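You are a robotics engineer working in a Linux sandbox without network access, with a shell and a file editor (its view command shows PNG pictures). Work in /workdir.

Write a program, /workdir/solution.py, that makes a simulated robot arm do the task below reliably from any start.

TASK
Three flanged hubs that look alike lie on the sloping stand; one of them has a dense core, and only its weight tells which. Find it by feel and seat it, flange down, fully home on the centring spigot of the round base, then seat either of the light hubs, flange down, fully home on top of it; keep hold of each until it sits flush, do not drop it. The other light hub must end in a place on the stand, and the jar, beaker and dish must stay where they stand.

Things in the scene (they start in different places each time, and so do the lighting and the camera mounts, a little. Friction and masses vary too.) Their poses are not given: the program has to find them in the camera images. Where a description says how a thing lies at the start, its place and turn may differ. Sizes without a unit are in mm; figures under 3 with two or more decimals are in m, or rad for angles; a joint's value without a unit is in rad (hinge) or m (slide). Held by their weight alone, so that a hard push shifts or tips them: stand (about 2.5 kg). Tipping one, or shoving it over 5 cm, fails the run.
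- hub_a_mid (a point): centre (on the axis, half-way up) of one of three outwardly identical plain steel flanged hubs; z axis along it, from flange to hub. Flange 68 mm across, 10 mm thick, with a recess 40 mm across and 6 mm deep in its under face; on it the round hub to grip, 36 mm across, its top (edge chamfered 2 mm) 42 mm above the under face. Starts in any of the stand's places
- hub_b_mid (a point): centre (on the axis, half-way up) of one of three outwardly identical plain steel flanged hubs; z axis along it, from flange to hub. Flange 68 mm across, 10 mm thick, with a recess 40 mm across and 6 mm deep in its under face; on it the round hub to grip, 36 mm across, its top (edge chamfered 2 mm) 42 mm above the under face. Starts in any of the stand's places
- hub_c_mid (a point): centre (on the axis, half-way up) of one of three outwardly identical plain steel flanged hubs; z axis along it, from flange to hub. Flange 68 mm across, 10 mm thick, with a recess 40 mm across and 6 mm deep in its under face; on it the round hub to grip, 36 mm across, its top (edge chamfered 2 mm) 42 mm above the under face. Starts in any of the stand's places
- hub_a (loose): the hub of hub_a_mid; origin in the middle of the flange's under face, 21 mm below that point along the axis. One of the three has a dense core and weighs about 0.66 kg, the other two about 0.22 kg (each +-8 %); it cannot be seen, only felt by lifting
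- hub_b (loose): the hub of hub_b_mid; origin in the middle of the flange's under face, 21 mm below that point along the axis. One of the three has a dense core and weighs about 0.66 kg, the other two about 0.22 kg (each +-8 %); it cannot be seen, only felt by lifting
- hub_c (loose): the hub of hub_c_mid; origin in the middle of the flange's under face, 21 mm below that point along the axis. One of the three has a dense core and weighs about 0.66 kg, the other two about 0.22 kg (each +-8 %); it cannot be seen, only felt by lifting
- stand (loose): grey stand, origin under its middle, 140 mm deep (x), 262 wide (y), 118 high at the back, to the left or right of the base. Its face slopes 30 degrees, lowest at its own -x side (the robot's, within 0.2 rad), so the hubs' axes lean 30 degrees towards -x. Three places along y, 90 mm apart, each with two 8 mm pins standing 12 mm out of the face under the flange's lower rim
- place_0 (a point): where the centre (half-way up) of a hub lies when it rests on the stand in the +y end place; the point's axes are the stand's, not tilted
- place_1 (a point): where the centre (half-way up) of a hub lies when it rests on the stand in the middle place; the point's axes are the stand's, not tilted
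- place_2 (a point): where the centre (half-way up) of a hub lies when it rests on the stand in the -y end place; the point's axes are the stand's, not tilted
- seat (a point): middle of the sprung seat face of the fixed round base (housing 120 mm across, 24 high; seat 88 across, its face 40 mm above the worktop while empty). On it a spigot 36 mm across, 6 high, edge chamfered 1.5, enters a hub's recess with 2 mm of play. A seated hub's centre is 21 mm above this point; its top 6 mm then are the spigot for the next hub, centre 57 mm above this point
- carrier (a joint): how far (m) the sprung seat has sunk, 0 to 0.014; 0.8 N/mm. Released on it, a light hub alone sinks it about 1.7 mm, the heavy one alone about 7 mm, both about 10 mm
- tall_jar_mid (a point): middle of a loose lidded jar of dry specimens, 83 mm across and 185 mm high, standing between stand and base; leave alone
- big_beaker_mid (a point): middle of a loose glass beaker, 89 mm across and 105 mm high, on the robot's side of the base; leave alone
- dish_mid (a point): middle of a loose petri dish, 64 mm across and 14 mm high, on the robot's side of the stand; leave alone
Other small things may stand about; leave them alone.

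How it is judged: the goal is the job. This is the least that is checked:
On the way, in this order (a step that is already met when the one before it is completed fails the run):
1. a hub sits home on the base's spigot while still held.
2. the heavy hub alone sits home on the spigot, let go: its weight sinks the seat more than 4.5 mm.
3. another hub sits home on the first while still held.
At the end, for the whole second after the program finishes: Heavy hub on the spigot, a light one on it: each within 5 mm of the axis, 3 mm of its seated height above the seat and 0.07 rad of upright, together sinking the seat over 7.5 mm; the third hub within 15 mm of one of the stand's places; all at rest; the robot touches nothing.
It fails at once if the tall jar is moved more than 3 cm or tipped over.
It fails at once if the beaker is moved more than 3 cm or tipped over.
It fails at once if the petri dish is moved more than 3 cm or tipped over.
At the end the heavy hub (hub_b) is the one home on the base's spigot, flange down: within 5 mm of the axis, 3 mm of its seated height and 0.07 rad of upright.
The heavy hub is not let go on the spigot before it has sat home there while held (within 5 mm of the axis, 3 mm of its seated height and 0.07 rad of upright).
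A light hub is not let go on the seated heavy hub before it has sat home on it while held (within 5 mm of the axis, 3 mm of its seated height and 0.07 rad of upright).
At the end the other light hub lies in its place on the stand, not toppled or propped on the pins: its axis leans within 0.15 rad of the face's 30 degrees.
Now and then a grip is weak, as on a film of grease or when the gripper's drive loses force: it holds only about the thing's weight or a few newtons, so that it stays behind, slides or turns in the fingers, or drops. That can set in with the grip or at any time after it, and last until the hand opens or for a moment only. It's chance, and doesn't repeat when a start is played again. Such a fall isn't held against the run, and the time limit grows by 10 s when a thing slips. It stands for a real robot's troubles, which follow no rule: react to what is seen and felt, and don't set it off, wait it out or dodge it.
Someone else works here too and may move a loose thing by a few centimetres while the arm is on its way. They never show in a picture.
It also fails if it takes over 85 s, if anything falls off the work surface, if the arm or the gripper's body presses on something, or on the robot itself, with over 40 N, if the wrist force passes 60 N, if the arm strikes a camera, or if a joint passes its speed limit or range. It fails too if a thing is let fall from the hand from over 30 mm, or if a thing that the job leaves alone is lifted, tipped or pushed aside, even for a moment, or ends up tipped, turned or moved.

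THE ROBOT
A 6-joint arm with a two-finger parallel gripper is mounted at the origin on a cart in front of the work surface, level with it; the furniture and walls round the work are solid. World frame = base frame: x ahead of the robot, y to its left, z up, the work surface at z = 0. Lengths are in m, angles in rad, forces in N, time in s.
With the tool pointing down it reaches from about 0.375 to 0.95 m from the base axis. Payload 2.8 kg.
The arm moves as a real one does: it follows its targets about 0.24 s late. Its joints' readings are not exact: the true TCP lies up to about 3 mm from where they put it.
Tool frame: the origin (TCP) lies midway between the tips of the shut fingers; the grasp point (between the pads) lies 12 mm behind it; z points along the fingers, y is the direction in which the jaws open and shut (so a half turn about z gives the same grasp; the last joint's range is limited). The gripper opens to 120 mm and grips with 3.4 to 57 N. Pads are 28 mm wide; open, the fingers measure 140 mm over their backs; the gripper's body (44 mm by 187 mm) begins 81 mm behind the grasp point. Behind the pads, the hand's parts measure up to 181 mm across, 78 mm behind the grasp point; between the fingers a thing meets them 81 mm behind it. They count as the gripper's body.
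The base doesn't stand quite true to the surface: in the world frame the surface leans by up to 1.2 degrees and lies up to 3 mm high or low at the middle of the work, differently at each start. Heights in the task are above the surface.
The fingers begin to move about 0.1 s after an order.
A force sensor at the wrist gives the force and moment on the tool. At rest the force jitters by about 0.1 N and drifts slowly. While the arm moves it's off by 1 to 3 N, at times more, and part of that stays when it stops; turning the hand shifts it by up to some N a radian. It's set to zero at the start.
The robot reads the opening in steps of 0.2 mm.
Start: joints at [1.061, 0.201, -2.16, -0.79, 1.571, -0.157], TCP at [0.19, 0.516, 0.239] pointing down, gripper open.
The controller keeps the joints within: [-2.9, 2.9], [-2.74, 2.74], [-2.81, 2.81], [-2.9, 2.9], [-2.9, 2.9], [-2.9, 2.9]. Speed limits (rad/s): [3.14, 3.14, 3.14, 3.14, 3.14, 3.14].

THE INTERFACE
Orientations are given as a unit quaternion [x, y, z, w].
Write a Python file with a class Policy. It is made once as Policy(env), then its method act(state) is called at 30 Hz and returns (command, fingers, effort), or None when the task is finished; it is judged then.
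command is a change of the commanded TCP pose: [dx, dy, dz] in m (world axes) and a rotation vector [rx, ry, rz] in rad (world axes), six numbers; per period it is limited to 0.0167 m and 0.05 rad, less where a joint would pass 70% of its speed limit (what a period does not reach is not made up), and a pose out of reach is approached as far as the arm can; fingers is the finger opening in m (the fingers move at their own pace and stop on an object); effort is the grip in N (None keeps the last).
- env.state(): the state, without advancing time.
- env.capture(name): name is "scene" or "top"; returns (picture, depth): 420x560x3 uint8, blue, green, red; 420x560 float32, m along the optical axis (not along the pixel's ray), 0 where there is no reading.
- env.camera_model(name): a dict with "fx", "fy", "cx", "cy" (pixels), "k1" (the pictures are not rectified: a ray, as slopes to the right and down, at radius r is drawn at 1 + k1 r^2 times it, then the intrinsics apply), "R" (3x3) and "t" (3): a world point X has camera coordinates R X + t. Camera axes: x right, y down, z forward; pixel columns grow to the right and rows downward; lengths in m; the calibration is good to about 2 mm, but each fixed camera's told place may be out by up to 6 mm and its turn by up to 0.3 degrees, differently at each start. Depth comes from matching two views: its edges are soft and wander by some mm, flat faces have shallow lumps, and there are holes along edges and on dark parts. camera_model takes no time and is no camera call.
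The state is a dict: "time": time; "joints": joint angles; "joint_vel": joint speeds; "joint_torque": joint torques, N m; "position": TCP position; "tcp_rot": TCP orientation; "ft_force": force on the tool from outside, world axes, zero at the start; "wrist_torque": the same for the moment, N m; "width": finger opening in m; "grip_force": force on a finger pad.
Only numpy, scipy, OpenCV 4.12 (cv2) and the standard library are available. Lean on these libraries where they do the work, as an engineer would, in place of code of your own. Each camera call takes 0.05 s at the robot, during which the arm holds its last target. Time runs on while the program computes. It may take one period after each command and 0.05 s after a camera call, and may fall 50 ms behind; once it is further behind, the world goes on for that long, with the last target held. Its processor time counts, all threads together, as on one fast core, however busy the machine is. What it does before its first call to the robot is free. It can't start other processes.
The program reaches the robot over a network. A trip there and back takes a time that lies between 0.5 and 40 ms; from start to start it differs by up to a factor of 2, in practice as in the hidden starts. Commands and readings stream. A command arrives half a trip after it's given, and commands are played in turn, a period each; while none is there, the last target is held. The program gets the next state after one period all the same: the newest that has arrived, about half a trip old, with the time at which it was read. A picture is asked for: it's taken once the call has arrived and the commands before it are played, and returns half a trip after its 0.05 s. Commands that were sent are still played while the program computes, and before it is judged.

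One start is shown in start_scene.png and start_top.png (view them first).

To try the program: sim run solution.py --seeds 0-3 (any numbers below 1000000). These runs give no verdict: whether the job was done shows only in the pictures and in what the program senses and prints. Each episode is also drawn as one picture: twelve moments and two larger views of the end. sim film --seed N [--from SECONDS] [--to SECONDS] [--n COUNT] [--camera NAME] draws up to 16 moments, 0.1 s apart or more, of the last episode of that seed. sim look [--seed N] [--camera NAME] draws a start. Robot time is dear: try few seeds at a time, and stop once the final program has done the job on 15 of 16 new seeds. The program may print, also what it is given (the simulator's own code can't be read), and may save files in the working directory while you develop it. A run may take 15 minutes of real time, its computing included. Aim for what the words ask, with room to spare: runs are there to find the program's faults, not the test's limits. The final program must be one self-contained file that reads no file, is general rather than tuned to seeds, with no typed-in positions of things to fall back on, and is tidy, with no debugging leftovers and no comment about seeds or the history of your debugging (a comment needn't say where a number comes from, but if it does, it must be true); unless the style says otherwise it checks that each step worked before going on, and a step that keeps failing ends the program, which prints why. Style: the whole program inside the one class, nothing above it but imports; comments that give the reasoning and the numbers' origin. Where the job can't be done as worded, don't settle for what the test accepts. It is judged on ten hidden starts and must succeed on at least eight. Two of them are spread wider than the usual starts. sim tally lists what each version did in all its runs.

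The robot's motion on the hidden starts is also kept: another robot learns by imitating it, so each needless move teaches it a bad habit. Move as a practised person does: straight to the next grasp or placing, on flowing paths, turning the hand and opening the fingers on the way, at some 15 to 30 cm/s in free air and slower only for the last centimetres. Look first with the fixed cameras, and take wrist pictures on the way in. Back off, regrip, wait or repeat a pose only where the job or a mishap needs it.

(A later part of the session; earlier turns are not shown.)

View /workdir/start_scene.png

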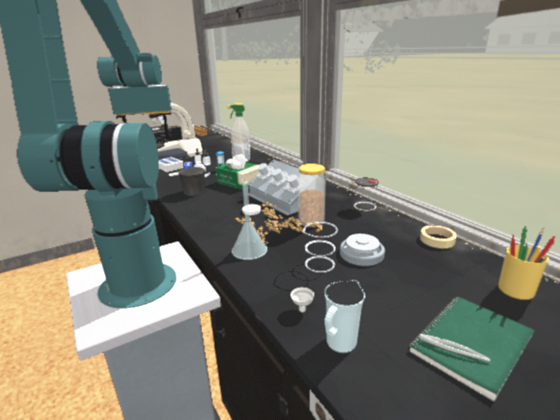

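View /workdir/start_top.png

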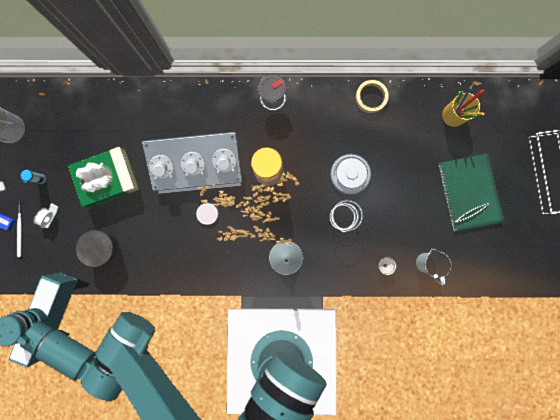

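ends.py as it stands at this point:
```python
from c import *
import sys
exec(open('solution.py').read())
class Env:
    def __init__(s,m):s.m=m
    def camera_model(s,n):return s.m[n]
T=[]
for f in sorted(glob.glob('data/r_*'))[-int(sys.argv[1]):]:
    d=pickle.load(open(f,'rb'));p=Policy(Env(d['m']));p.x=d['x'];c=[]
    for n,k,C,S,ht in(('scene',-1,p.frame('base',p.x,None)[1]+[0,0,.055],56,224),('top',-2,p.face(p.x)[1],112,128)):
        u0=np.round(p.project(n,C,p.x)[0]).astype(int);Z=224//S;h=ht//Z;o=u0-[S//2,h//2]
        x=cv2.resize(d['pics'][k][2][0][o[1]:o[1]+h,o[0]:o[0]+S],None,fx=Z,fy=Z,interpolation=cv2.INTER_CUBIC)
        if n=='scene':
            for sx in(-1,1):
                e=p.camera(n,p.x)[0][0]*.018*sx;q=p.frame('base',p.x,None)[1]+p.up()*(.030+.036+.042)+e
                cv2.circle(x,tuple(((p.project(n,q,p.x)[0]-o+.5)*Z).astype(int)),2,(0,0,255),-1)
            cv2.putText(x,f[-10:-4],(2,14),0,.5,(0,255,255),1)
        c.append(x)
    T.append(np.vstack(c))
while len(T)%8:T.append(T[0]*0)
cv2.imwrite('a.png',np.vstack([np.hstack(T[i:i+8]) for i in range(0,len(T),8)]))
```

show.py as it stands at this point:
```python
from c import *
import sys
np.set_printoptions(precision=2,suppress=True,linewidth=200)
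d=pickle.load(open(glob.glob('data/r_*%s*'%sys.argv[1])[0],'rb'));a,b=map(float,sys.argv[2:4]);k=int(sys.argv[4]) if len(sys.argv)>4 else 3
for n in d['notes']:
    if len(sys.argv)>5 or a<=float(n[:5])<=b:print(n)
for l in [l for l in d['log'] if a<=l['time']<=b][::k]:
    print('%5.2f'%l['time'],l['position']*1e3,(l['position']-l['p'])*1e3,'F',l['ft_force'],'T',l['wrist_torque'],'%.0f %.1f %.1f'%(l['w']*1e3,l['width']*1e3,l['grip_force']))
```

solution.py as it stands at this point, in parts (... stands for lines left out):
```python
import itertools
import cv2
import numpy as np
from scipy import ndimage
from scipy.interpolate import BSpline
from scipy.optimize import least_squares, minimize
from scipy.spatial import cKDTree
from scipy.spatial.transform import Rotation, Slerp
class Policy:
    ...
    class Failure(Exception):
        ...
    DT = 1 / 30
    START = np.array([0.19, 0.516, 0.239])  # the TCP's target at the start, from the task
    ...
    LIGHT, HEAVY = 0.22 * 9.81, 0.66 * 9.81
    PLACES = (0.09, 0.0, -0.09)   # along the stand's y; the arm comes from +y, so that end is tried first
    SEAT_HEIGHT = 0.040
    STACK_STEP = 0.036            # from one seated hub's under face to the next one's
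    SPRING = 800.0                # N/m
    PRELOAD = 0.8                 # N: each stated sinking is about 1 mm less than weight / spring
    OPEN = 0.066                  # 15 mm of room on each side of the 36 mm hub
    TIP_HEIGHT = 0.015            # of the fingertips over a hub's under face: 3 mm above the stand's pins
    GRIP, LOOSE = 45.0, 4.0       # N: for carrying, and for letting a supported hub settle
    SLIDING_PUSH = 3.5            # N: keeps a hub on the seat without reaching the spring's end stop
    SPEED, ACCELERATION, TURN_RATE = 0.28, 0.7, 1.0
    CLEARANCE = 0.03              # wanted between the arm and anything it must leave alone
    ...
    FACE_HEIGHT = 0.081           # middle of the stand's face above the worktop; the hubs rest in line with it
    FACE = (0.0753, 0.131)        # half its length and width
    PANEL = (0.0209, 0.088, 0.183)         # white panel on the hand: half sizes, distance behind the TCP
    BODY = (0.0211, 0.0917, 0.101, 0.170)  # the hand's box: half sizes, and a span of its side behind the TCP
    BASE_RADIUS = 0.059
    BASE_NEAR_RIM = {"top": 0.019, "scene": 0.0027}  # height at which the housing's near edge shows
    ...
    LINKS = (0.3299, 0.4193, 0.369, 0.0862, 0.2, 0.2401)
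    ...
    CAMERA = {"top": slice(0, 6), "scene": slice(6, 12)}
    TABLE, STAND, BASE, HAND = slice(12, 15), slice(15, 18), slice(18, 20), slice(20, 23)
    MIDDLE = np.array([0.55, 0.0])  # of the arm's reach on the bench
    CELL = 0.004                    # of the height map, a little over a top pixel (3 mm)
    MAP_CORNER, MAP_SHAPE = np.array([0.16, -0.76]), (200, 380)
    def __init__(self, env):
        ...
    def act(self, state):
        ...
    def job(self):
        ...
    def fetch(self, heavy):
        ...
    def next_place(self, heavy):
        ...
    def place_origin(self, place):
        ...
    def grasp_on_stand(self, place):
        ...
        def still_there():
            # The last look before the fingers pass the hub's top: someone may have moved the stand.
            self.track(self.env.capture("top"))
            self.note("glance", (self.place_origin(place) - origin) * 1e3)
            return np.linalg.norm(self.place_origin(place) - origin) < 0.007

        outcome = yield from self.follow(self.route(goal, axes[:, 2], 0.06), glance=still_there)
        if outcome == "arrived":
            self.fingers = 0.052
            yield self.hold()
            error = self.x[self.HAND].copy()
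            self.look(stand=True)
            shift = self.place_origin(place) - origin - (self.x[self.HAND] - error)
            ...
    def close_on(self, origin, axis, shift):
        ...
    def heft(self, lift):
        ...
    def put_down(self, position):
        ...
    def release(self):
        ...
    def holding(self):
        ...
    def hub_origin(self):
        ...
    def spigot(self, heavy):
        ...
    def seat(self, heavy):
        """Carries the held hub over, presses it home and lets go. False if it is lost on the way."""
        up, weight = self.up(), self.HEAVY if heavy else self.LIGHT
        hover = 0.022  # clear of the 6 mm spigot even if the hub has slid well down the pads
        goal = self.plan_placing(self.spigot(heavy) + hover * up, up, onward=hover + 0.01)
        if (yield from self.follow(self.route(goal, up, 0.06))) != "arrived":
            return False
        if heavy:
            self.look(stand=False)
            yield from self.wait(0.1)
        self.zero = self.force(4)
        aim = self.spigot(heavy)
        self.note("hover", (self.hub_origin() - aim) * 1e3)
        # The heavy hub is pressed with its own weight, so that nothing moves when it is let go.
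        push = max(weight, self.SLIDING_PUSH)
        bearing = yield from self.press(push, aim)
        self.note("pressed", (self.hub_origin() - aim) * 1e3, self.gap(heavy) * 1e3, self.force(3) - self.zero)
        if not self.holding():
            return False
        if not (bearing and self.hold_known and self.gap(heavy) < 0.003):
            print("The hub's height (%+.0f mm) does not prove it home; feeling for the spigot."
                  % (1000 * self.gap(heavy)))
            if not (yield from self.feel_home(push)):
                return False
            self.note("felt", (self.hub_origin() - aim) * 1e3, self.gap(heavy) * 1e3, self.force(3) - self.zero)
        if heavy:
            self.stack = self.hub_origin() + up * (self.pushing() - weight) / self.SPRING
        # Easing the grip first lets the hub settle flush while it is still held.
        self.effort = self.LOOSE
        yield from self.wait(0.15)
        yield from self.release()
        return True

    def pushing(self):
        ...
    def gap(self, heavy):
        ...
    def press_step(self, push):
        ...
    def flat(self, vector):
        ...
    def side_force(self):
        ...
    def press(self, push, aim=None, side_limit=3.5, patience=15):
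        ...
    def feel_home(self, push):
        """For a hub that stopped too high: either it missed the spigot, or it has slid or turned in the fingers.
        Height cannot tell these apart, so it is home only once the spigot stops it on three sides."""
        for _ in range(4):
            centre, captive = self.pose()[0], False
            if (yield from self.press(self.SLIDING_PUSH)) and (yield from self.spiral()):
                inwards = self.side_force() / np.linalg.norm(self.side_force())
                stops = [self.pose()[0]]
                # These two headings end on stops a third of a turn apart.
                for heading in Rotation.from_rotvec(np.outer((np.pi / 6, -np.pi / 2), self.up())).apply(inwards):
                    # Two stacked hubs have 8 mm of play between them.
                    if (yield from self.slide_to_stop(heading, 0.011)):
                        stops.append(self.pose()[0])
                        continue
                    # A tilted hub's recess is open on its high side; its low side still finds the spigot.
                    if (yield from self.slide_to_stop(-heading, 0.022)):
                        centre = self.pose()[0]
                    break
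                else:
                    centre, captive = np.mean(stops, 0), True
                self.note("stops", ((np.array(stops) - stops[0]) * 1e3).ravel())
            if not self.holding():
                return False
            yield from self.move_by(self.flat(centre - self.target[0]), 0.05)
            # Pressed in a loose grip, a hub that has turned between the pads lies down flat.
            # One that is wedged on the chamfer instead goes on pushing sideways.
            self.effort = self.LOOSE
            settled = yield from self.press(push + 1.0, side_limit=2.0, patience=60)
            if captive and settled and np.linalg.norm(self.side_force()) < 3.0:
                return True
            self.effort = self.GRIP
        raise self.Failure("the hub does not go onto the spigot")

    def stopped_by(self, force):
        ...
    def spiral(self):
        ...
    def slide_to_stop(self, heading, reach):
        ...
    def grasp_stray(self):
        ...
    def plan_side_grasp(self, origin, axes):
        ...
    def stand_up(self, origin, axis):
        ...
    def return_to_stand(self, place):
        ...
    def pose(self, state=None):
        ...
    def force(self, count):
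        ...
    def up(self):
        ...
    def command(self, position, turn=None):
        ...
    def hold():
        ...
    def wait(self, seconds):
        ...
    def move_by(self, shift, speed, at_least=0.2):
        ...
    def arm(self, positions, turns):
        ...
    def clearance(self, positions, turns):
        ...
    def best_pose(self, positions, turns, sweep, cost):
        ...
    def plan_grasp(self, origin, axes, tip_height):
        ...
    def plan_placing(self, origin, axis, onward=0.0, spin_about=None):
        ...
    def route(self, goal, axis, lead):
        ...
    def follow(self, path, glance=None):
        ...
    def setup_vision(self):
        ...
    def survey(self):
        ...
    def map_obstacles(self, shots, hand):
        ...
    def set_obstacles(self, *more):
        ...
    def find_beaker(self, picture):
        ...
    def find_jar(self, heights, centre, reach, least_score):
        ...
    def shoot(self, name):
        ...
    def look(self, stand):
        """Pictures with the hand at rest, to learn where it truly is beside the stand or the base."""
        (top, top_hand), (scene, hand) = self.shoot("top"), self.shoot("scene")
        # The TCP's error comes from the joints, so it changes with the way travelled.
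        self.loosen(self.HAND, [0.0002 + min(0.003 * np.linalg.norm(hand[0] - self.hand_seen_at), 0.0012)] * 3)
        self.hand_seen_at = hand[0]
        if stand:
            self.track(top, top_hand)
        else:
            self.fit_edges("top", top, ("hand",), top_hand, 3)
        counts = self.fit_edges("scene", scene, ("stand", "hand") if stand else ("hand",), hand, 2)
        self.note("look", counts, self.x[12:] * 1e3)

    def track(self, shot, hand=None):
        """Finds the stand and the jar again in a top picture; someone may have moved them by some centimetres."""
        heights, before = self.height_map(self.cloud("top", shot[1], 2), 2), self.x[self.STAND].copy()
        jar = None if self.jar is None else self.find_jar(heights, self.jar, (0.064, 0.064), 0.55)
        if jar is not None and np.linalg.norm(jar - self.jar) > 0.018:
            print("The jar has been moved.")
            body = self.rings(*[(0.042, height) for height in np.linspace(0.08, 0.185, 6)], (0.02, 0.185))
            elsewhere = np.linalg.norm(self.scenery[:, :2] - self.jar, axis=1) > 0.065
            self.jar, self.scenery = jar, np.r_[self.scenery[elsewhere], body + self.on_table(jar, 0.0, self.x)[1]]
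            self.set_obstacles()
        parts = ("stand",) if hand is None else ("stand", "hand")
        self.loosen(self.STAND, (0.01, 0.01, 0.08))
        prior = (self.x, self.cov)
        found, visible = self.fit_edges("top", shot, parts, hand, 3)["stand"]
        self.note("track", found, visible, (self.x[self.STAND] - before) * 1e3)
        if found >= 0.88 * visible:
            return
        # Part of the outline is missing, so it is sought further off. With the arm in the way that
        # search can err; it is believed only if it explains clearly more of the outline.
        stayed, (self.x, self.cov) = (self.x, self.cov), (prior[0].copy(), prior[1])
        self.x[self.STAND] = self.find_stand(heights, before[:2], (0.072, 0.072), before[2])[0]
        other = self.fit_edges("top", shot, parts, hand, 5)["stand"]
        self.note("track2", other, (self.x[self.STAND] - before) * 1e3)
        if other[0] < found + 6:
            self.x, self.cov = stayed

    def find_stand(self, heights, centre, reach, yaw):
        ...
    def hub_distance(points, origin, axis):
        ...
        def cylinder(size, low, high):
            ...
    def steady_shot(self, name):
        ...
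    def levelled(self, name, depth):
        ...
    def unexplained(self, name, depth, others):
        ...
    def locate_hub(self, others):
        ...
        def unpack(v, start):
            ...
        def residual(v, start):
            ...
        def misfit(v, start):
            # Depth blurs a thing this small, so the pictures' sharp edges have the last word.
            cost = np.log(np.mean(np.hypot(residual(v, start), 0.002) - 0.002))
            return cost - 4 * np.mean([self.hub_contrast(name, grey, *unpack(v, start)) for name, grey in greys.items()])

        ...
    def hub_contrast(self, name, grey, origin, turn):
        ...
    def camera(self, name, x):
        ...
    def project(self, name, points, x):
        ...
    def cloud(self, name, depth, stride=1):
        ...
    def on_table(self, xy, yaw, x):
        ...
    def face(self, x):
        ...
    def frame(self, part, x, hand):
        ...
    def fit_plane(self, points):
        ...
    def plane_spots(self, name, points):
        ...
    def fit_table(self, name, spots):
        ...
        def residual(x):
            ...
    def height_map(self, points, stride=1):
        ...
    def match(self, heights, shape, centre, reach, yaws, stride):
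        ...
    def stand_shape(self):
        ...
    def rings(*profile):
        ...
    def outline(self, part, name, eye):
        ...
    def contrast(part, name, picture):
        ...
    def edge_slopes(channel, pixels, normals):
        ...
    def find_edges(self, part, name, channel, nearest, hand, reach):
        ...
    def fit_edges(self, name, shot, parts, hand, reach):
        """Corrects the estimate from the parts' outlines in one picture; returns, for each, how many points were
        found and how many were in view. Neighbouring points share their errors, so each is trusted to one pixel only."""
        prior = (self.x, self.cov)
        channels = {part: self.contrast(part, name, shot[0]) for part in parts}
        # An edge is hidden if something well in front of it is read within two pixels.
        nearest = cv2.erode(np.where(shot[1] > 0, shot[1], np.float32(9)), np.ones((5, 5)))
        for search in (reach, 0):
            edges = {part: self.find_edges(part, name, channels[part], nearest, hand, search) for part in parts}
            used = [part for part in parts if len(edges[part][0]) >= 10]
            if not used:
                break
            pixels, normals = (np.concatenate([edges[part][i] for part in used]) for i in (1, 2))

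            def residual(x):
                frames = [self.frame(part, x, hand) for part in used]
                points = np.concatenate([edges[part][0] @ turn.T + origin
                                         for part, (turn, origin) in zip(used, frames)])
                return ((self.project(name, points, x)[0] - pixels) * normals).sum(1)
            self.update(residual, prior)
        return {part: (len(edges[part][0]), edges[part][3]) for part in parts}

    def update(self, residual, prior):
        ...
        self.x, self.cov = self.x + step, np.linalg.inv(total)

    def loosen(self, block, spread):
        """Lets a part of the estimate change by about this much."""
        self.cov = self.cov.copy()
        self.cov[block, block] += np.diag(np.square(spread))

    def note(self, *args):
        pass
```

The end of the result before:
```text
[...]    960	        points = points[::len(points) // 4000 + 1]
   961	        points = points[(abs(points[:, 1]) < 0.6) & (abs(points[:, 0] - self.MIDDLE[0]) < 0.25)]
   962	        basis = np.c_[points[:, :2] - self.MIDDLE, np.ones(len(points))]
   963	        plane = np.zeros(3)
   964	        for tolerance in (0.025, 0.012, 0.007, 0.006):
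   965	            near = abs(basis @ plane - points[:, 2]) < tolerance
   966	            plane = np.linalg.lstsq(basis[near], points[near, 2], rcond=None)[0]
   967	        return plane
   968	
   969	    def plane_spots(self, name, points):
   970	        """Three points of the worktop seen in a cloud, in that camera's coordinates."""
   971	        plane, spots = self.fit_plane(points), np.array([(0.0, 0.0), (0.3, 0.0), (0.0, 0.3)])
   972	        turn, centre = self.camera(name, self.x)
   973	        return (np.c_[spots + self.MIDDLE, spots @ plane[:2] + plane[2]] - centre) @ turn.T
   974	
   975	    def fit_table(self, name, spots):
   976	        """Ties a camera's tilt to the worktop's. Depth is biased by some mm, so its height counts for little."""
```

```bash
cd /workdir; python3 - <<'E'
s=open('solution.py').read()
a=s.index("            # Pressed in a loose grip, a hub that has turned")
b=s.index("            self.effort = self.GRIP\n        raise self.Failure(\"the hub does not go onto")
s=s[:a]+"""            # Pressed in a loose grip, a hub that has turned a little between the pads lies down flat.
            self.effort = self.LOOSE
            if (yield from self.press(push + 1.0, side_limit=2.0, patience=30)) and captive:
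                return True
"""+s[b:]
open('solution.py','w').write(s)
E
(cat solution.py wrap.py; echo "MODES=['slide','slide','miss']"; cat inj.py) > dev2.py; sim run dev2.py --seeds 63-66 | grep -v "drawn\|glance\|at grasp"; python3 ends.py 4
```

View /workdir/a.png

```text
seed 63: ran (31.27 s, 0.15 s of it while the program computed)
  peaks (forces smoothed over 0.04 s; joint_speed as a share of its limit): {'wrist_N': 11.65, 'joint_speed': 0.27}
  printed:
    MODE slide
     5.33 weighed [ 0.4  0.3 -2.2] 2.158
    The jar has been moved.
     8.68 weighed [-1.1 -0.2 -6.1] 6.475
    13.47 pressed [0.5 0.1 3.6] 11.310 [-3.7 -1.5  7. ]
    The hub's height (+11 mm) does not prove it home; feeling for the spigot.
    15.53 stops [ 0.   0.   0.   1.9  2.6 -0.5  3.5 -1.7 -1.9]
    17.50 felt [2.5 0.  3.1] 11.451 [ 3.3 -4.2  7.5]
    21.70 weighed [ 0.2  0.  -2.6] 2.158
    25.67 pressed [ 0.8  0.5 -0.3] 3.604 [-1.4 -0.2  3.1]
    The hub's height (+4 mm) does not prove it home; feeling for the spigot.
    27.40 stops [ 0.   0.   0.  -4.2 -1.3 -0.  -6.   1.2 -4. ]
    28.77 felt [ -2.3   0.6 -10.9] -5.420 [0.9 0.4 4.4]
    Done: both hubs are seated.
    /workdir/data/r_1799228199614.pkl
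seed 64: ran (32.51 s, 0.13 s of it while the program computed)
  peaks (forces smoothed over 0.04 s; joint_speed as a share of its limit): {'wrist_N': 12.24, 'joint_speed': 0.28}
  printed:
    MODE slide
     5.18 weighed [ 0.3 -0.1 -2.6] 2.158
     8.56 weighed [-0.3 -0.3 -2.7] 2.158
    11.93 weighed [-0.5 -0.2 -6.9] 6.475
    16.73 pressed [0.3 0.2 0.6] 7.943 [-2.8 -1.4  6.8]
    The hub's height (+8 mm) does not prove it home; feeling for the spigot.
    19.59 stops [ 0.   0.   0.   1.9 -0.7 -3.4 -2.1 -2.6 -2.1]
    21.29 felt [ 2.3  2.3 -0.3] 8.269 [-2.  -0.8  7.7]
    25.73 weighed [ 0.2  0.1 -2.4] 2.158
    29.97 pressed [ 0.6  0.3 -2. ] 1.896 [-1.3 -0.6  3.2]
    Done: both hubs are seated.
    /workdir/data/r_1799228216386.pkl
seed 65: ran (29.17 s, 0.27 s of it while the program computed)
  peaks (forces smoothed over 0.04 s; joint_speed as a share of its limit): {'wrist_N': 13.03, 'joint_speed': 0.47}
  printed:
    MODE slide
     5.53 weighed [ 0.2 -0.1 -2.2] 2.158
     8.92 weighed [-0.5 -0.  -6.1] 6.475
    13.35 pressed [ 0.6 -0.4 -0.7] 7.286 [-2.2 -1.3  7.2]
    The hub's height (+7 mm) does not prove it home; feeling for the spigot.
    16.28 stops [ 0.   0.   0.   2.5  0.1 -2.4  1.2 -4.5 -0.2]
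    18.08 felt [ 1.1  0.7 -1. ] 8.193 [ 1.4 -5.6  8.2]
    22.57 weighed [ 0.3 -0.2 -2.1] 2.158
    26.63 pressed [ 1.9  0.9 -3.6] 0.549 [-1.7 -0.8  3.4]
    Done: both hubs are seated.
    /workdir/data/r_1799228163432.pkl
seed 66: ran (29.52 s, 0.23 s of it while the program computed)
  peaks (forces smoothed over 0.04 s; joint_speed as a share of its limit): {'wrist_N': 11.6, 'joint_speed': 0.29}
  printed:
    MODE miss
     5.38 weighed [ 0.3  0.2 -6.4] 6.475
    miss 4.675410023455419
     9.37 pressed [0.4 0.2 0.9] 7.994 [-2.9 -1.4  6.5]
    The hub's height (+8 mm) does not prove it home; feeling for the spigot.
    11.97 stops [ 0.   0.   0.  -3.4 -2.7 -2.5 -4.8 -1.1 -3. ]
    13.73 felt [-5.3 -0.  -6. ] 2.903 [-4.4  2.3  8. ]
    18.25 weighed [-0.5 -0.1 -2.8] 2.158
    miss 3.31896379444095
    22.35 pressed [1.  0.7 0.3] 4.374 [-2.1  0.   3.2]
    The hub's height (+4 mm) does not prove it home; feeling for the spigot.
    25.38 stops [ 0.   0.   0.  -3.5 -0.3 -3.8 -3.9  0.  -2.6]
    27.02 felt [ 4.8 -4.5 -7.7] -1.372 [-0.8  3.2  5.1]
    Done: both hubs are seated.
    /workdir/data/r_1799228140852.pkl
4 run
```

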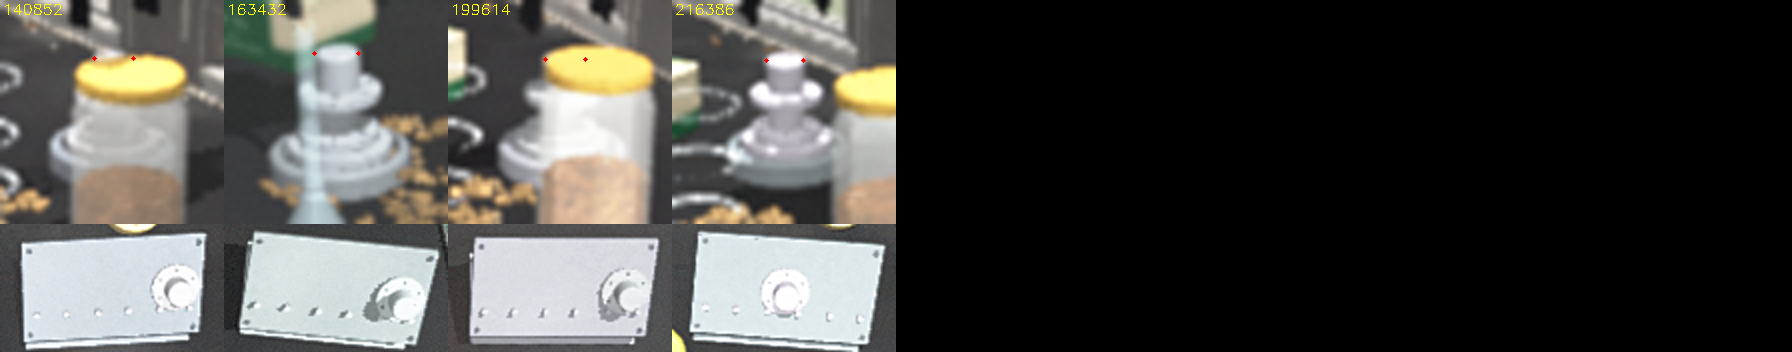

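```bash
cd /workdir; python3 -c "
import pickle
d=pickle.load(open('data/r_1799228199614.pkl','rb'))
print('\n'.join(d['notes']))"; python3 show.py 199614 12 18.5 4; sim film --seed 63 --from 4 --to 31 --n 16
```

```text
 0.00 jar [512.  28.] 0.620
 0.00 survey 0.642 0.647 [{'stand': (70, 72), 'base': (48, 48), 'hand': (48, 48)}, {'stand': (63, 63), 'base': (9, 9), 'hand': (56, 56)}] [  -2.     1.8    1.9    2.4    1.7    0.7    2.5   -1.4   -1.7   -1.2    2.2   -3.3  -11.6   -2.4    1.5  596.1 -266.2    5.3  612.4  254.5   -0.3   -0.8   -0.1]
 0.00 beaker [484.4 262.5   0.2] 58.368
 0.00 plan 48 0.934 50.542 [-0.6 -2.3 -2.2]
 0.00 route 14.708 42.708 0.270
 3.57 jar [512.  36.] 0.636
 3.57 track 70 72 [-0.2  0.3 -5.2]
 3.57 glance [0.3 0.3 0.2]
 4.51 jar [504.  36.] 0.634
 4.51 track 70 72 [ 0.2  1.  -0.3]
 4.51 look {'stand': (53, 57), 'hand': (56, 56)} [ -11.1   -3.     2.8  595.8 -265.4    4.8  611.8  254.3   -1.1   -2.1   -1.4]
 4.51 at grasp [0.4 2.1 2.7] [-0.9 -0.8  1. ]
 5.03 closed [-5.1  0.  14.7] [-0.1 -0.3  0.1] 0.035
 5.33 weighed [ 0.4  0.3 -2.2] 2.158
 6.03 plan 0 0.126 60.000 [-0.7 -2.2 -2.2]
 6.03 route 22.260 50.260 0.152
 6.77 jar [496.  44.] 0.593
 6.77 track 70 72 [-0.2  0.1 -3.6]
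 6.77 glance [-0.2  0.2  0.1]
 7.72 jar [504.  36.] 0.721
 7.72 track 70 72 [0.  0.2 0.2]
 7.72 look {'stand': (39, 51), 'hand': (56, 56)} [ -11.    -2.8    2.9  595.6 -265.2    5.3  611.6  254.4   -1.5   -2.    -0.7]
 7.72 at grasp [ 0.2  0.2 -0.7] [-0.8  0.   0.7]
 8.24 closed [ 0.2  0.  14.7] [-1.4 -0.3 -0.4] 0.035
 8.68 weighed [-1.1 -0.2 -6.1] 6.475
 8.68 plan 13 0.442 30.882 [ 0.3 -1.9 -1.8]
 8.68 route 4.091 32.091 0.220
11.91 look {'hand': (54, 54)} [ -11.    -2.8    2.8  595.7 -265.2    5.5  611.6  254.5   -1.2   -2.5   -0.3]
12.17 hover [ 0.6 -0.3 22.5]
13.47 pressed [0.5 0.1 3.6] 11.310 [-3.7 -1.5  7. ]
15.53 stops [ 0.   0.   0.   1.9  2.6 -0.5  3.5 -1.7 -1.9]
17.50 felt [2.5 0.  3.1] 11.451 [ 3.3 -4.2  7.5]
17.80 plan 48 0.959 49.128 [-0.6 -2.3 -2.2]
17.80 route 15.340 43.340 0.170
19.87 jar [504.  36.] 0.675
19.87 track 52 52 [-0.1  0.3 -4.2]
19.87 glance [0.3 0.3 0. ]
20.81 jar [504.  36.] 0.767
20.81 track 70 72 [-0.1  0.1 -0.8]
20.81 look {'stand': (52, 55), 'hand': (56, 56)} [ -10.8   -2.9    3.1  595.4 -265.1    5.4  611.4  254.3   -1.7   -2.2   -1.3]
20.81 at grasp [ 0.1 -0.1  1.2] [-1.1 -0.8  0.8]
21.33 closed [-6.1  0.  15.8] [-0.  -0.1 -0.2] 0.035
21.70 weighed [ 0.2  0.  -2.6] 2.158
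21.70 plan 11 0.314 43.203 [ 0.2 -1.9 -1.4]
21.70 route 3.250 31.250 0.220
24.57 hover [-0.1  0.  23.4]
25.67 pressed [ 0.8  0.5 -0.3] 3.604 [-1.4 -0.2  3.1]
27.40 stops [ 0.   0.   0.  -4.2 -1.3 -0.  -6.   1.2 -4. ]
28.77 felt [ -2.3   0.6 -10.9] -5.420 [0.9 0.4 4.4]
12.17 hover [ 0.6 -0.3 22.5]
13.47 pressed [0.5 0.1 3.6] 11.310 [-3.7 -1.5  7. ]
15.53 stops [ 0.   0.   0.   1.9  2.6 -0.5  3.5 -1.7 -1.9]
17.50 felt [2.5 0.  3.1] 11.451 [ 3.3 -4.2  7.5]
17.80 plan 48 0.959 49.128 [-0.6 -2.3 -2.2]
17.80 route 15.340 43.340 0.170
12.10 [614.01 256.71  71.16] [0.08 0.17 0.22] F [-0.54  0.65 -6.17] T [-0.01 -0.02  0.03] 0 35.0 45.0
12.23 [614.01 256.71  70.8 ] [ 0.41 -0.07  3.76] F [-0.57  0.79 -6.46] T [-0.01 -0.02  0.02] 0 35.0 45.0
12.37 [614.26 256.87  70.15] [0.79 0.04 8.13] F [-0.27  0.2  -5.94] T [-0.   -0.04  0.03] 0 35.0 45.0
12.50 [613.72 256.91  66.33] [0.3  0.09 8.31] F [-0.33  0.38 -6.42] T [-0.02 -0.01  0.02] 0 35.0 45.0
12.63 [613.34 256.88  61.91] [-0.03  0.07  8.7 ] F [-0.76  1.02 -6.53] T [-0.01 -0.05  0.02] 0 35.0 45.0
12.77 [613.64 256.95  58.02] [0.3  0.15 7.34] F [-2.11  0.3  -3.93] T [-0.12  0.29  0.05] 0 35.0 45.0
12.90 [613.92 257.04  54.22] [0.73 0.28 2.64] F [-3.63 -0.46 -1.6 ] T [-0.2   0.49  0.04] 0 35.0 45.0
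13.03 [613.92 257.05  52.42] [0.95 0.36 0.59] F [-3.84 -0.43  0.19] T [-0.24  0.64  0.05] 0 35.0 45.0
13.17 [613.92 257.05  52.09] [ 1.25  0.46 -0.35] F [-4.25 -0.74  0.78] T [-0.26  0.7   0.05] 0 35.0 45.0
13.30 [613.92 257.04  52.09] [ 1.58  0.59 -0.65] F [-4.35 -0.83  0.67] T [-0.27  0.71  0.04] 0 35.0 45.0
13.43 [613.92 257.04  52.1 ] [ 1.91  0.71 -0.63] F [-4.25 -0.77  0.58] T [-0.26  0.72  0.05] 0 35.0 45.0
13.57 [613.92 257.05  52.1 ] [ 2.2   0.83 -3.47] F [-4.36 -0.72  0.54] T [-0.27  0.72  0.05] 0 35.0 45.0
13.70 [613.88 257.03  52.17] [ 2.39  0.9  -3.93] F [-1.4   0.22  0.24] T [-0.08  0.14  0.04] 0 35.0 45.0
13.83 [613.85 257.02  54.2 ] [ 2.36  0.89 -1.99] F [ 1.39  1.18 -1.61] T [ 0.06 -0.41  0.05] 0 35.0 45.0
13.97 [613.51 256.92  55.77] [ 1.88  0.74 -0.72] F [ 2.1   1.27 -2.34] T [ 0.11 -0.51  0.01] 0 35.0 45.0
14.10 [613.09 256.82  56.37] [-2.92 -0.88  0.02] F [ 3.27  1.83 -3.1 ] T [ 0.24 -0.84  0.02] 0 35.0 45.0
14.23 [612.96 256.8   56.5 ] [-2.14 -1.9   0.21] F [ 6.16  2.48 -3.44] T [ 0.46 -1.51  0.03] 0 35.0 45.0
14.37 [612.96 256.81  56.25] [-2.81 -2.97  0.09] F [ 4.6   1.96 -3.15] T [ 0.36 -1.24  0.06] 0 35.0 45.0
14.50 [613.02 256.92  56.12] [-4.06 -4.31 -0.12] F [ 2.05 -0.46 -2.88] T [-0.21 -0.69  0.07] 0 35.0 45.0
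14.63 [613.63 258.17  56.29] [-4.8  -4.53  0.13] F [-2.   -1.57 -3.52] T [-0.43  0.22  0.02] 0 35.0 45.0
14.77 [615.04 259.48  55.54] [-1.42  0.73 -0.97] F [-5.02 -4.07 -2.11] T [-0.97  0.89  0.04] 0 35.0 45.0
14.90 [615.44 259.68  54.79] [-0.7   4.   -1.64] F [-5.77 -5.23 -1.52] T [-1.22  1.06  0.03] 0 35.0 45.0
15.03 [615.45 259.67  54.81] [-1.23  5.98 -1.72] F [-5.99 -5.28 -1.55] T [-1.24  1.11  0.04] 0 35.0 45.0
15.17 [615.46 259.65  54.92] [-1.81  7.86 -1.68] F [-3.53 -3.66 -1.41] T [-0.89  0.58 -0.01] 0 35.0 45.0
15.30 [615.58 259.32  55.  ] [-2.28  9.45 -1.42] F [-2.18  1.66 -1.81] T [0.23 0.22 0.06] 0 35.0 45.0
15.43 [616.21 256.6   54.89] [-2.25  8.63 -1.43] F [-1.35  4.19 -1.47] T [0.67 0.06 0.09] 0 35.0 45.0
15.57 [616.49 255.09  54.73] [-1.86  7.03 -1.53] F [-2.04  9.17 -1.53] T [1.73 0.17 0.05] 0 35.0 45.0
15.70 [616.51 254.95  54.65] [ 0.32  1.38 -1.62] F [-2.92 11.99 -1.52] T [2.33 0.32 0.02] 0 35.0 45.0
15.83 [616.5  254.95  54.65] [ 1.71 -2.18 -1.62] F [-2.62 12.27 -1.33] T [2.32 0.28 0.01] 0 35.0 45.0
15.97 [617.55 252.8   54.93] [ 2.89 -5.37  2.39] F [ 0.55  7.41 -1.42] T [ 1.38 -0.28  0.04] 0 35.8 4.0
16.10 [617.48 253.    55.02] [ 2.71 -5.45  3.31] F [ 0.72  2.07 -2.19] T [ 0.28 -0.29  0.06] 0 35.8 4.0
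16.23 [617.41 253.44  55.26] [ 2.62 -4.95  3.94] F [ 0.19 -2.65 -2.4 ] T [-0.69 -0.16  0.06] 0 35.8 4.0
16.37 [616.92 255.46  54.25] [ 2.09 -2.74  2.99] F [ 1.18 -2.29 -1.27] T [-0.64 -0.34  0.06] 0 35.8 4.0
16.50 [616.48 256.14  52.86] [ 1.45 -1.79  1.79] F [ 2.22 -2.9   0.17] T [-0.74 -0.52  0.05] 0 35.8 4.0
16.63 [615.95 256.93  51.86] [ 0.69 -0.65  0.52] F [ 2.06 -3.08  0.82] T [-0.84 -0.59  0.05] 0 35.8 4.0
16.77 [615.88 257.01  51.53] [ 0.33 -0.18  0.19] F [ 2.95 -3.61  1.  ] T [-0.87 -0.7   0.05] 0 35.8 4.0
16.90 [615.88 257.01  51.53] [0.   0.23 0.06] F [ 2.79 -3.54  0.99] T [-0.87 -0.7   0.04] 0 35.8 4.0
17.03 [615.88 257.01  51.53] [-0.31  0.63 -0.  ] F [ 2.79 -3.6   1.01] T [-0.87 -0.69  0.04] 0 35.8 4.0
17.17 [615.88 257.01  51.53] [-0.63  1.04 -0.  ] F [ 2.9  -3.37  1.14] T [-0.87 -0.69  0.05] 0 35.8 4.0
17.30 [615.88 257.01  51.53] [-0.95  1.44  0.04] F [ 2.82 -3.53  1.09] T [-0.87 -0.7   0.04] 0 35.8 4.0
17.43 [615.88 257.01  51.54] [-1.26  1.84  0.01] F [ 2.81 -3.69  1.07] T [-0.87 -0.69  0.04] 0 35.8 4.0
17.57 [615.89 257.    51.54] [-1.34  1.94  0.01] F [ 2.81 -3.54  1.2 ] T [-0.87 -0.69  0.03] 0 35.8 4.0
17.70 [615.89 257.01  51.54] [-1.34  1.94  0.01] F [ 2.89 -3.53  1.14] T [-0.87 -0.69  0.03] 66 35.8 4.0
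17.83 [613.73 260.16  50.52] [-3.53  5.08 -3.93] F [-1.52  2.81 -0.66] T [0.18 0.1  0.02] 66 47.4 0.0
17.97 [614.11 259.55  50.42] [ -3.31   4.44 -18.91] F [-0.64  1.15  0.34] T [0.03 0.   0.03] 66 64.7 0.0
18.10 [612.53 257.13  50.44] [ -5.57   3.02 -45.94] F [-1.39 -0.39 -2.77] T [-0.05  0.03  0.02] 66 65.9 0.0
18.23 [615.88 256.38  68.1 ] [-10.91  26.19 -53.7 ] F [-0.32  1.41 -0.83] T [ 0.   -0.02  0.04] 66 65.9 0.0
18.37 [624.32 250.39  96.42] [-13.38  50.73 -43.32] F [ 1.08  2.17 -0.66] T [ 0.02 -0.03  0.03] 66 65.9 0.0
18.50 [631.66 230.76 119.13] [-15.05  64.23 -34.47] F [-0.82  2.16 -1.27] T [0.01 0.02 0.03] 66 65.9 0.0
picture: /workdir/pics/part_3_63.png
```

View /workdir/pics/part_3_63.png

```bash
cd /workdir; python3 show.py 199614 24.4 30 4; sim film --help | head -20; cat show.py
```

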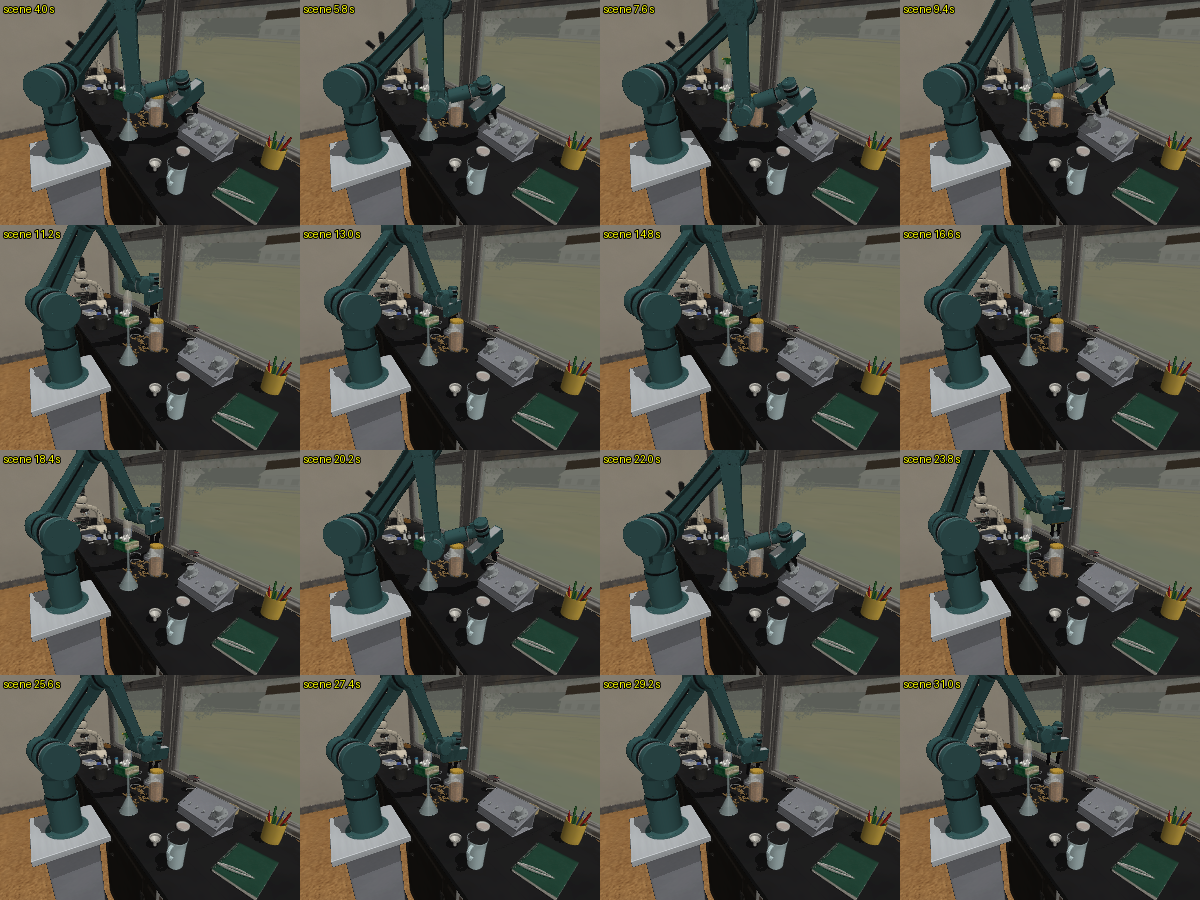

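```text
24.57 hover [-0.1  0.  23.4]
25.67 pressed [ 0.8  0.5 -0.3] 3.604 [-1.4 -0.2  3.1]
27.40 stops [ 0.   0.   0.  -4.2 -1.3 -0.  -6.   1.2 -4. ]
28.77 felt [ -2.3   0.6 -10.9] -5.420 [0.9 0.4 4.4]
24.40 [615.54 259.52 119.04] [-0.94 -0.4   6.22] F [-0.13  0.14 -1.84] T [-0.27 -0.02 -0.  ] 0 35.0 45.0
24.53 [616.   259.8  114.57] [-0.49 -0.12  1.76] F [-0.01 -0.07 -2.35] T [-0.27 -0.01  0.  ] 0 35.0 45.0
24.67 [616.52 260.02 113.43] [-0.18  0.08  5.82] F [ 0.11  0.07 -2.07] T [-0.27 -0.01  0.02] 0 35.0 45.0
24.80 [616.98 260.18 111.75] [0.29 0.25 8.7 ] F [-0.16  0.23 -1.81] T [-0.26 -0.03  0.  ] 0 35.0 45.0
24.93 [616.77 260.1  107.34] [0.12 0.18 8.38] F [-0.24 -0.05 -2.07] T [-0.27 -0.01  0.  ] 0 35.0 45.0
25.07 [616.83 260.1  103.16] [0.22 0.19 8.29] F [-0.15  0.31 -1.58] T [-0.26 -0.01  0.01] 0 35.0 45.0
25.20 [616.87 260.1   99.05] [0.31 0.2  8.32] F [-0.26 -0.17 -1.69] T [-0.26 -0.01  0.  ] 0 35.0 45.0
25.33 [616.9  260.1   95.01] [0.35 0.21 4.75] F [ 0.05  0.6  -1.61] T [-0.27 -0.01  0.01] 0 35.0 45.0
25.47 [616.89 260.26  91.63] [0.34 0.36 1.57] F [-0.63  0.33  0.2 ] T [-0.15  0.14  0.03] 0 35.0 45.0
25.60 [616.99 260.3   90.79] [0.44 0.41 0.7 ] F [-1.32  0.01  0.8 ] T [-0.19  0.33  0.08] 0 35.0 45.0
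25.73 [617.01 260.29  90.35] [0.46 0.39 0.25] F [-1.61  0.04  1.14] T [-0.14  0.37  0.09] 0 35.0 45.0
25.87 [617.   260.27  90.17] [-3.13 -0.94  0.12] F [-1.56  0.04  1.25] T [-0.13  0.37  0.09] 0 35.0 45.0
26.00 [617.05 260.28  89.79] [-2.81 -3.69 -0.24] F [-2.06  0.01  1.56] T [-0.15  0.55  0.12] 0 35.0 45.0
26.13 [617.9  261.18  88.63] [ 1.21  0.66 -1.06] F [-7.11 -2.36  2.54] T [-0.64  1.67  0.39] 0 35.0 45.0
26.27 [618.38 261.99  88.75] [ 3.4   4.07 -1.36] F [-6.18 -2.76  2.67] T [-0.76  1.47  0.35] 0 35.0 45.0
26.40 [618.37 261.97  88.76] [ 4.75  5.61 -1.5 ] F [-5.62 -2.49  2.48] T [-0.7   1.38  0.33] 0 35.0 45.0
26.53 [616.85 262.23  88.28] [ 4.57  7.36 -1.24] F [ 0.31  1.76 -0.79] T [-0.02 -0.09 -0.01] 0 35.0 45.0
26.67 [613.64 260.06  87.56] [2.73 6.69 0.47] F [ 1.99  3.04 -0.93] T [ 0.38 -0.52 -0.12] 0 35.0 45.0
26.80 [612.82 258.25  88.67] [ 0.49 -2.72  2.51] F [ 1.69  5.12 -0.45] T [ 0.8  -0.49 -0.09] 0 35.0 45.0
26.93 [612.31 257.24  88.2 ] [ 0.31 -6.51  2.73] F [ 1.15  3.91 -0.71] T [ 0.49 -0.17 -0.04] 0 35.0 45.0
27.07 [612.35 257.28  88.16] [ 0.95 -8.43  2.52] F [0.06 2.86 0.22] T [0.33 0.05 0.05] 0 35.0 45.0
27.20 [611.8  258.39  86.12] [ 1.03 -9.22  0.77] F [ 0.27 -1.96  0.69] T [-0.58 -0.14 -0.01] 0 35.0 45.0
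27.33 [611.46 261.33  85.12] [ 1.31 -8.17  0.  ] F [-0.06 -4.63  1.87] T [-1.14 -0.02 -0.  ] 0 35.0 45.0
27.47 [611.69 263.06  84.7 ] [ 0.78 -4.93 -0.52] F [ 0.83 -7.    2.02] T [-1.64 -0.21 -0.04] 0 35.0 45.0
27.60 [611.47 264.66  84.74] [-1.82  1.89 -0.47] F [ 0.82 -6.47  2.25] T [-1.57 -0.26 -0.03] 0 35.0 45.0
27.73 [611.56 264.65  84.66] [-2.64  4.03 -0.31] F [-0.02 -6.76  2.08] T [-1.62 -0.03  0.01] 0 35.0 45.0
27.87 [611.91 266.23  85.46] [-2.29  5.94  0.83] F [-1.58 -1.85  2.12] T [-0.54  0.32  0.07] 0 35.8 4.0
28.00 [612.63 264.81  84.86] [-1.47  4.55  0.61] F [-1.64 -0.07  0.06] T [-0.26  0.2   0.05] 0 35.8 4.0
28.13 [613.66 262.81  84.58] [-0.42  2.55  1.91] F [-1.51  0.51  0.39] T [-0.11  0.25  0.06] 0 35.8 4.0
28.27 [614.06 261.58  83.76] [-0.01  1.33  1.85] F [-1.49  0.42  0.65] T [-0.13  0.26  0.07] 0 35.8 4.0
28.40 [614.01 260.84  82.48] [-0.04  0.59  1.6 ] F [-0.57  0.24  0.43] T [-0.14  0.17  0.05] 0 35.8 4.0
28.53 [613.97 260.63  81.49] [-0.07  0.38  1.3 ] F [-0.47  0.53  1.28] T [-0.1   0.02  0.02] 0 35.8 4.3
28.67 [613.92 260.53  80.51] [-0.12  0.28  0.76] F [0.69 0.61 1.72] T [-0.06 -0.18 -0.02] 0 35.8 4.7
28.80 [613.93 260.47  79.83] [-0.11  0.23  0.09] F [0.49 0.44 2.26] T [-0.08 -0.13 -0.01] 0 35.8 5.0
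28.93 [613.98 260.49  79.43] [-0.06  0.24 -0.31] F [-0.59  0.09  2.75] T [-0.13  0.09  0.03] 66 35.8 5.1
29.07 [614.08 260.58  79.36] [ 0.03  0.33 -1.17] F [-0.82  0.15  2.61] T [-0.11  0.15  0.04] 66 40.6 1.2
29.20 [614.05 260.31  79.12] [ -0.16   0.02 -16.86] F [ 0.09 -0.08  0.76] T [-0.18 -0.01  0.01] 66 63.4 0.3
29.33 [613.55 260.03  79.51] [ -0.94  -0.34 -41.76] F [ 0.46  0.66 -0.9 ] T [-0.2  -0.03  0.01] 66 65.9 0.0
29.47 [614.03 260.23  94.76] [ -0.69  -0.21 -48.52] F [-0.12  0.67 -0.65] T [-0.17 -0.01  0.01] 66 65.9 0.0
29.60 [614.15 260.31 116.8 ] [ -0.64  -0.14 -32.93] F [-0.15 -0.01 -1.34] T [-0.17  0.01  0.01] 66 65.9 0.0
29.73 [615.02 260.54 135.74] [  0.23   0.09 -14.  ] F [-0.07  0.27  1.05] T [-0.16 -0.02  0.01] 66 65.9 0.0
usage: sim film [-h] [--seed SEED] [--from START] [--to STOP] [--n N]
                [--camera CAMERA]

options:
  -h, --help       show this help message and exit
  --seed SEED
  --from START
  --to STOP
  --n N
  --camera CAMERA
from c import *
import sys
np.set_printoptions(precision=2,suppress=True,linewidth=200)
d=pickle.load(open(glob.glob('data/r_*%s*'%sys.argv[1])[0],'rb'));a,b=map(float,sys.argv[2:4]);k=int(sys.argv[4]) if len(sys.argv)>4 else 3
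for n in d['notes']:
    if len(sys.argv)>5 or a<=float(n[:5])<=b:print(n)
for l in [l for l in d['log'] if a<=l['time']<=b][::k]:
    print('%5.2f'%l['time'],l['position']*1e3,(l['position']-l['p'])*1e3,'F',l['ft_force'],'T',l['wrist_torque'],'%.0f %.1f %.1f'%(l['w']*1e3,l['width']*1e3,l['grip_force']))
```

```bash
cd /workdir; python3 - <<'E'
s=open('solution.py').read()
old=s[s.index("        if not (bearing and self.hold_known and self.gap"):s.index("        # Easing the grip first")]
new='''        proven = bearing and self.hold_known and self.gap(heavy) < 0.003  # half the spigot's height
        if not proven:
            print("The hub's height (%+.0f mm) does not prove it home; feeling for the spigot."
                  % (1000 * self.gap(heavy)))
            if not (yield from self.feel_home(push)):
                return False
            self.note("felt", (self.hub_origin() - aim) * 1e3, self.gap(heavy) * 1e3, self.force(3) - self.zero)
        if heavy:
            # The height is taken from the hand unless the hub may have slid in it; then from the base.
            slid = 0.0 if proven else self.gap(heavy)
            self.stack = self.hub_origin() + up * ((self.pushing() - weight) / self.SPRING - slid)
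'''
s=s.replace(old,new)
s=s.replace('print("The jar has been moved.")','print("The jar seems to have been moved; keeping clear of it there.")')
s=s.replace('''        """Corrects the estimate from the parts' outlines in one picture; returns, for each, how many points were
        found and how many were in view. Neighbouring points share their errors, so each is trusted to one pixel only."""''','''        """Corrects the estimate from the parts' outlines in one picture; returns, for each, how many points
        were found and how many were in view. Neighbouring points share their errors, so each is trusted to
        one pixel only."""''')
s=s.replace('''            cost = np.log(np.mean(np.hypot(residual(v, start), 0.002) - 0.002))
            return cost - 4 * np.mean([self.hub_contrast(name, grey, *unpack(v, start)) for name, grey in greys.items()])''','''            contrast = np.mean([self.hub_contrast(name, grey, *unpack(v, start)) for name, grey in greys.items()])
            return np.log(np.mean(np.hypot(residual(v, start), 0.002) - 0.002)) - 4 * contrast''')
open('noted.py','w').write(s)
E
cat > strip.py <<'E'
import re
s=open('noted.py').read()
s=s.replace("\n    def note(self, *args):\n        pass\n","")
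s=''.join(l for l in s.splitlines(True) if 'self.note(' not in l)
s=s.replace('        counts = self.fit_edges("scene", scene, ("stand"','        self.fit_edges("scene", scene, ("stand"')
open('solution.py','w').write(s)
E
python3 strip.py; diff noted.py solution.py | grep -c '^<'; awk 'length>120{print FILENAME":"FNR": "length}' solution.py; python3 -m pyflakes solution.py; tail -5 solution.py; grep -n -i "seed\|debug\|note" solution.py
(cat noted.py wrap.py; echo "MODES=['slide']"; cat inj.py) > dev2.py; sim run dev2.py --seeds 67-68 | grep -v "drawn\|glance\|at grasp"; python3 ends.py 2
```

View /workdir/a.png

```text
23

    def loosen(self, block, spread):
        """Lets a part of the estimate change by about this much."""
        self.cov = self.cov.copy()
        self.cov[block, block] += np.diag(np.square(spread))
185:        """Closes the fingers on a hub while making a last small correction, and notes how it sits in them.
seed 67: ran (29.79 s, 0.15 s of it while the program computed)
  peaks (forces smoothed over 0.04 s; joint_speed as a share of its limit): {'wrist_N': 10.23, 'joint_speed': 0.47}
  printed:
    MODE slide
     5.35 weighed [-0.  -0.4 -6.8] 6.475
    10.19 pressed [0.2 0.1 1.4] 9.218 [-3.6 -1.4  7.1]
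    The hub's height (+9 mm) does not prove it home; feeling for the spigot.
    12.86 stops [ 0.   0.   0.   2.  -2.  -1.7 -0.9 -4.6 -2. ]
    14.53 felt [ 2.2  0.6 -0.1] 7.693 [-4.  -1.7  7.1]
    19.18 weighed [ 0.3 -0.5 -2.7] 2.158
    23.98 pressed [1.5 0.7 4.7] 9.468 [-2.3 -0.4  3.8]
    The hub's height (+9 mm) does not prove it home; feeling for the spigot.
    25.91 stops [ 0.   0.   0.  -1.7 -3.9 -0.3 -4.6 -3.   0.3]
    27.24 felt [-0.6 -1.1 -0.2] 6.028 [-2.   0.4  4.9]
    Done: both hubs are seated.
    /workdir/data/r_1799228490422.pkl
seed 68: ran (30.55 s, 0.13 s of it while the program computed)
  peaks (forces smoothed over 0.04 s; joint_speed as a share of its limit): {'wrist_N': 11.39, 'joint_speed': 0.31}
  printed:
    MODE slide
     3.98 weighed [ 0.2 -0.1 -6.1] 6.475
     8.73 pressed [ 0.6 -0.4  0.7] 7.688 [ 0.5 -0.2  6.4]
    The hub's height (+8 mm) does not prove it home; feeling for the spigot.
    11.67 stops [ 0.   0.   0.   2.7 -0.4  0.6  1.4 -4.4 -0.5]
    13.67 felt [ 0.1  0.4 -0.9] 8.172 [-3.6 -4.3  8. ]
    17.94 weighed [ 0.2 -0.1 -2.4] 2.158
    22.61 pressed [ 2.1 -1.1  8.2] 12.626 [-4.3  1.6  3.5]
    The hub's height (+13 mm) does not prove it home; feeling for the spigot.
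    26.01 stops [ 0.   0.   0.   4.9  0.2  0.2  3.7 -4.7  1.7]
    27.98 felt [0.5 0.6 2.3] 9.046 [-1.4 -3.8  5.4]
    Done: both hubs are seated.
    /workdir/data/r_1799228442975.pkl
2 run
```

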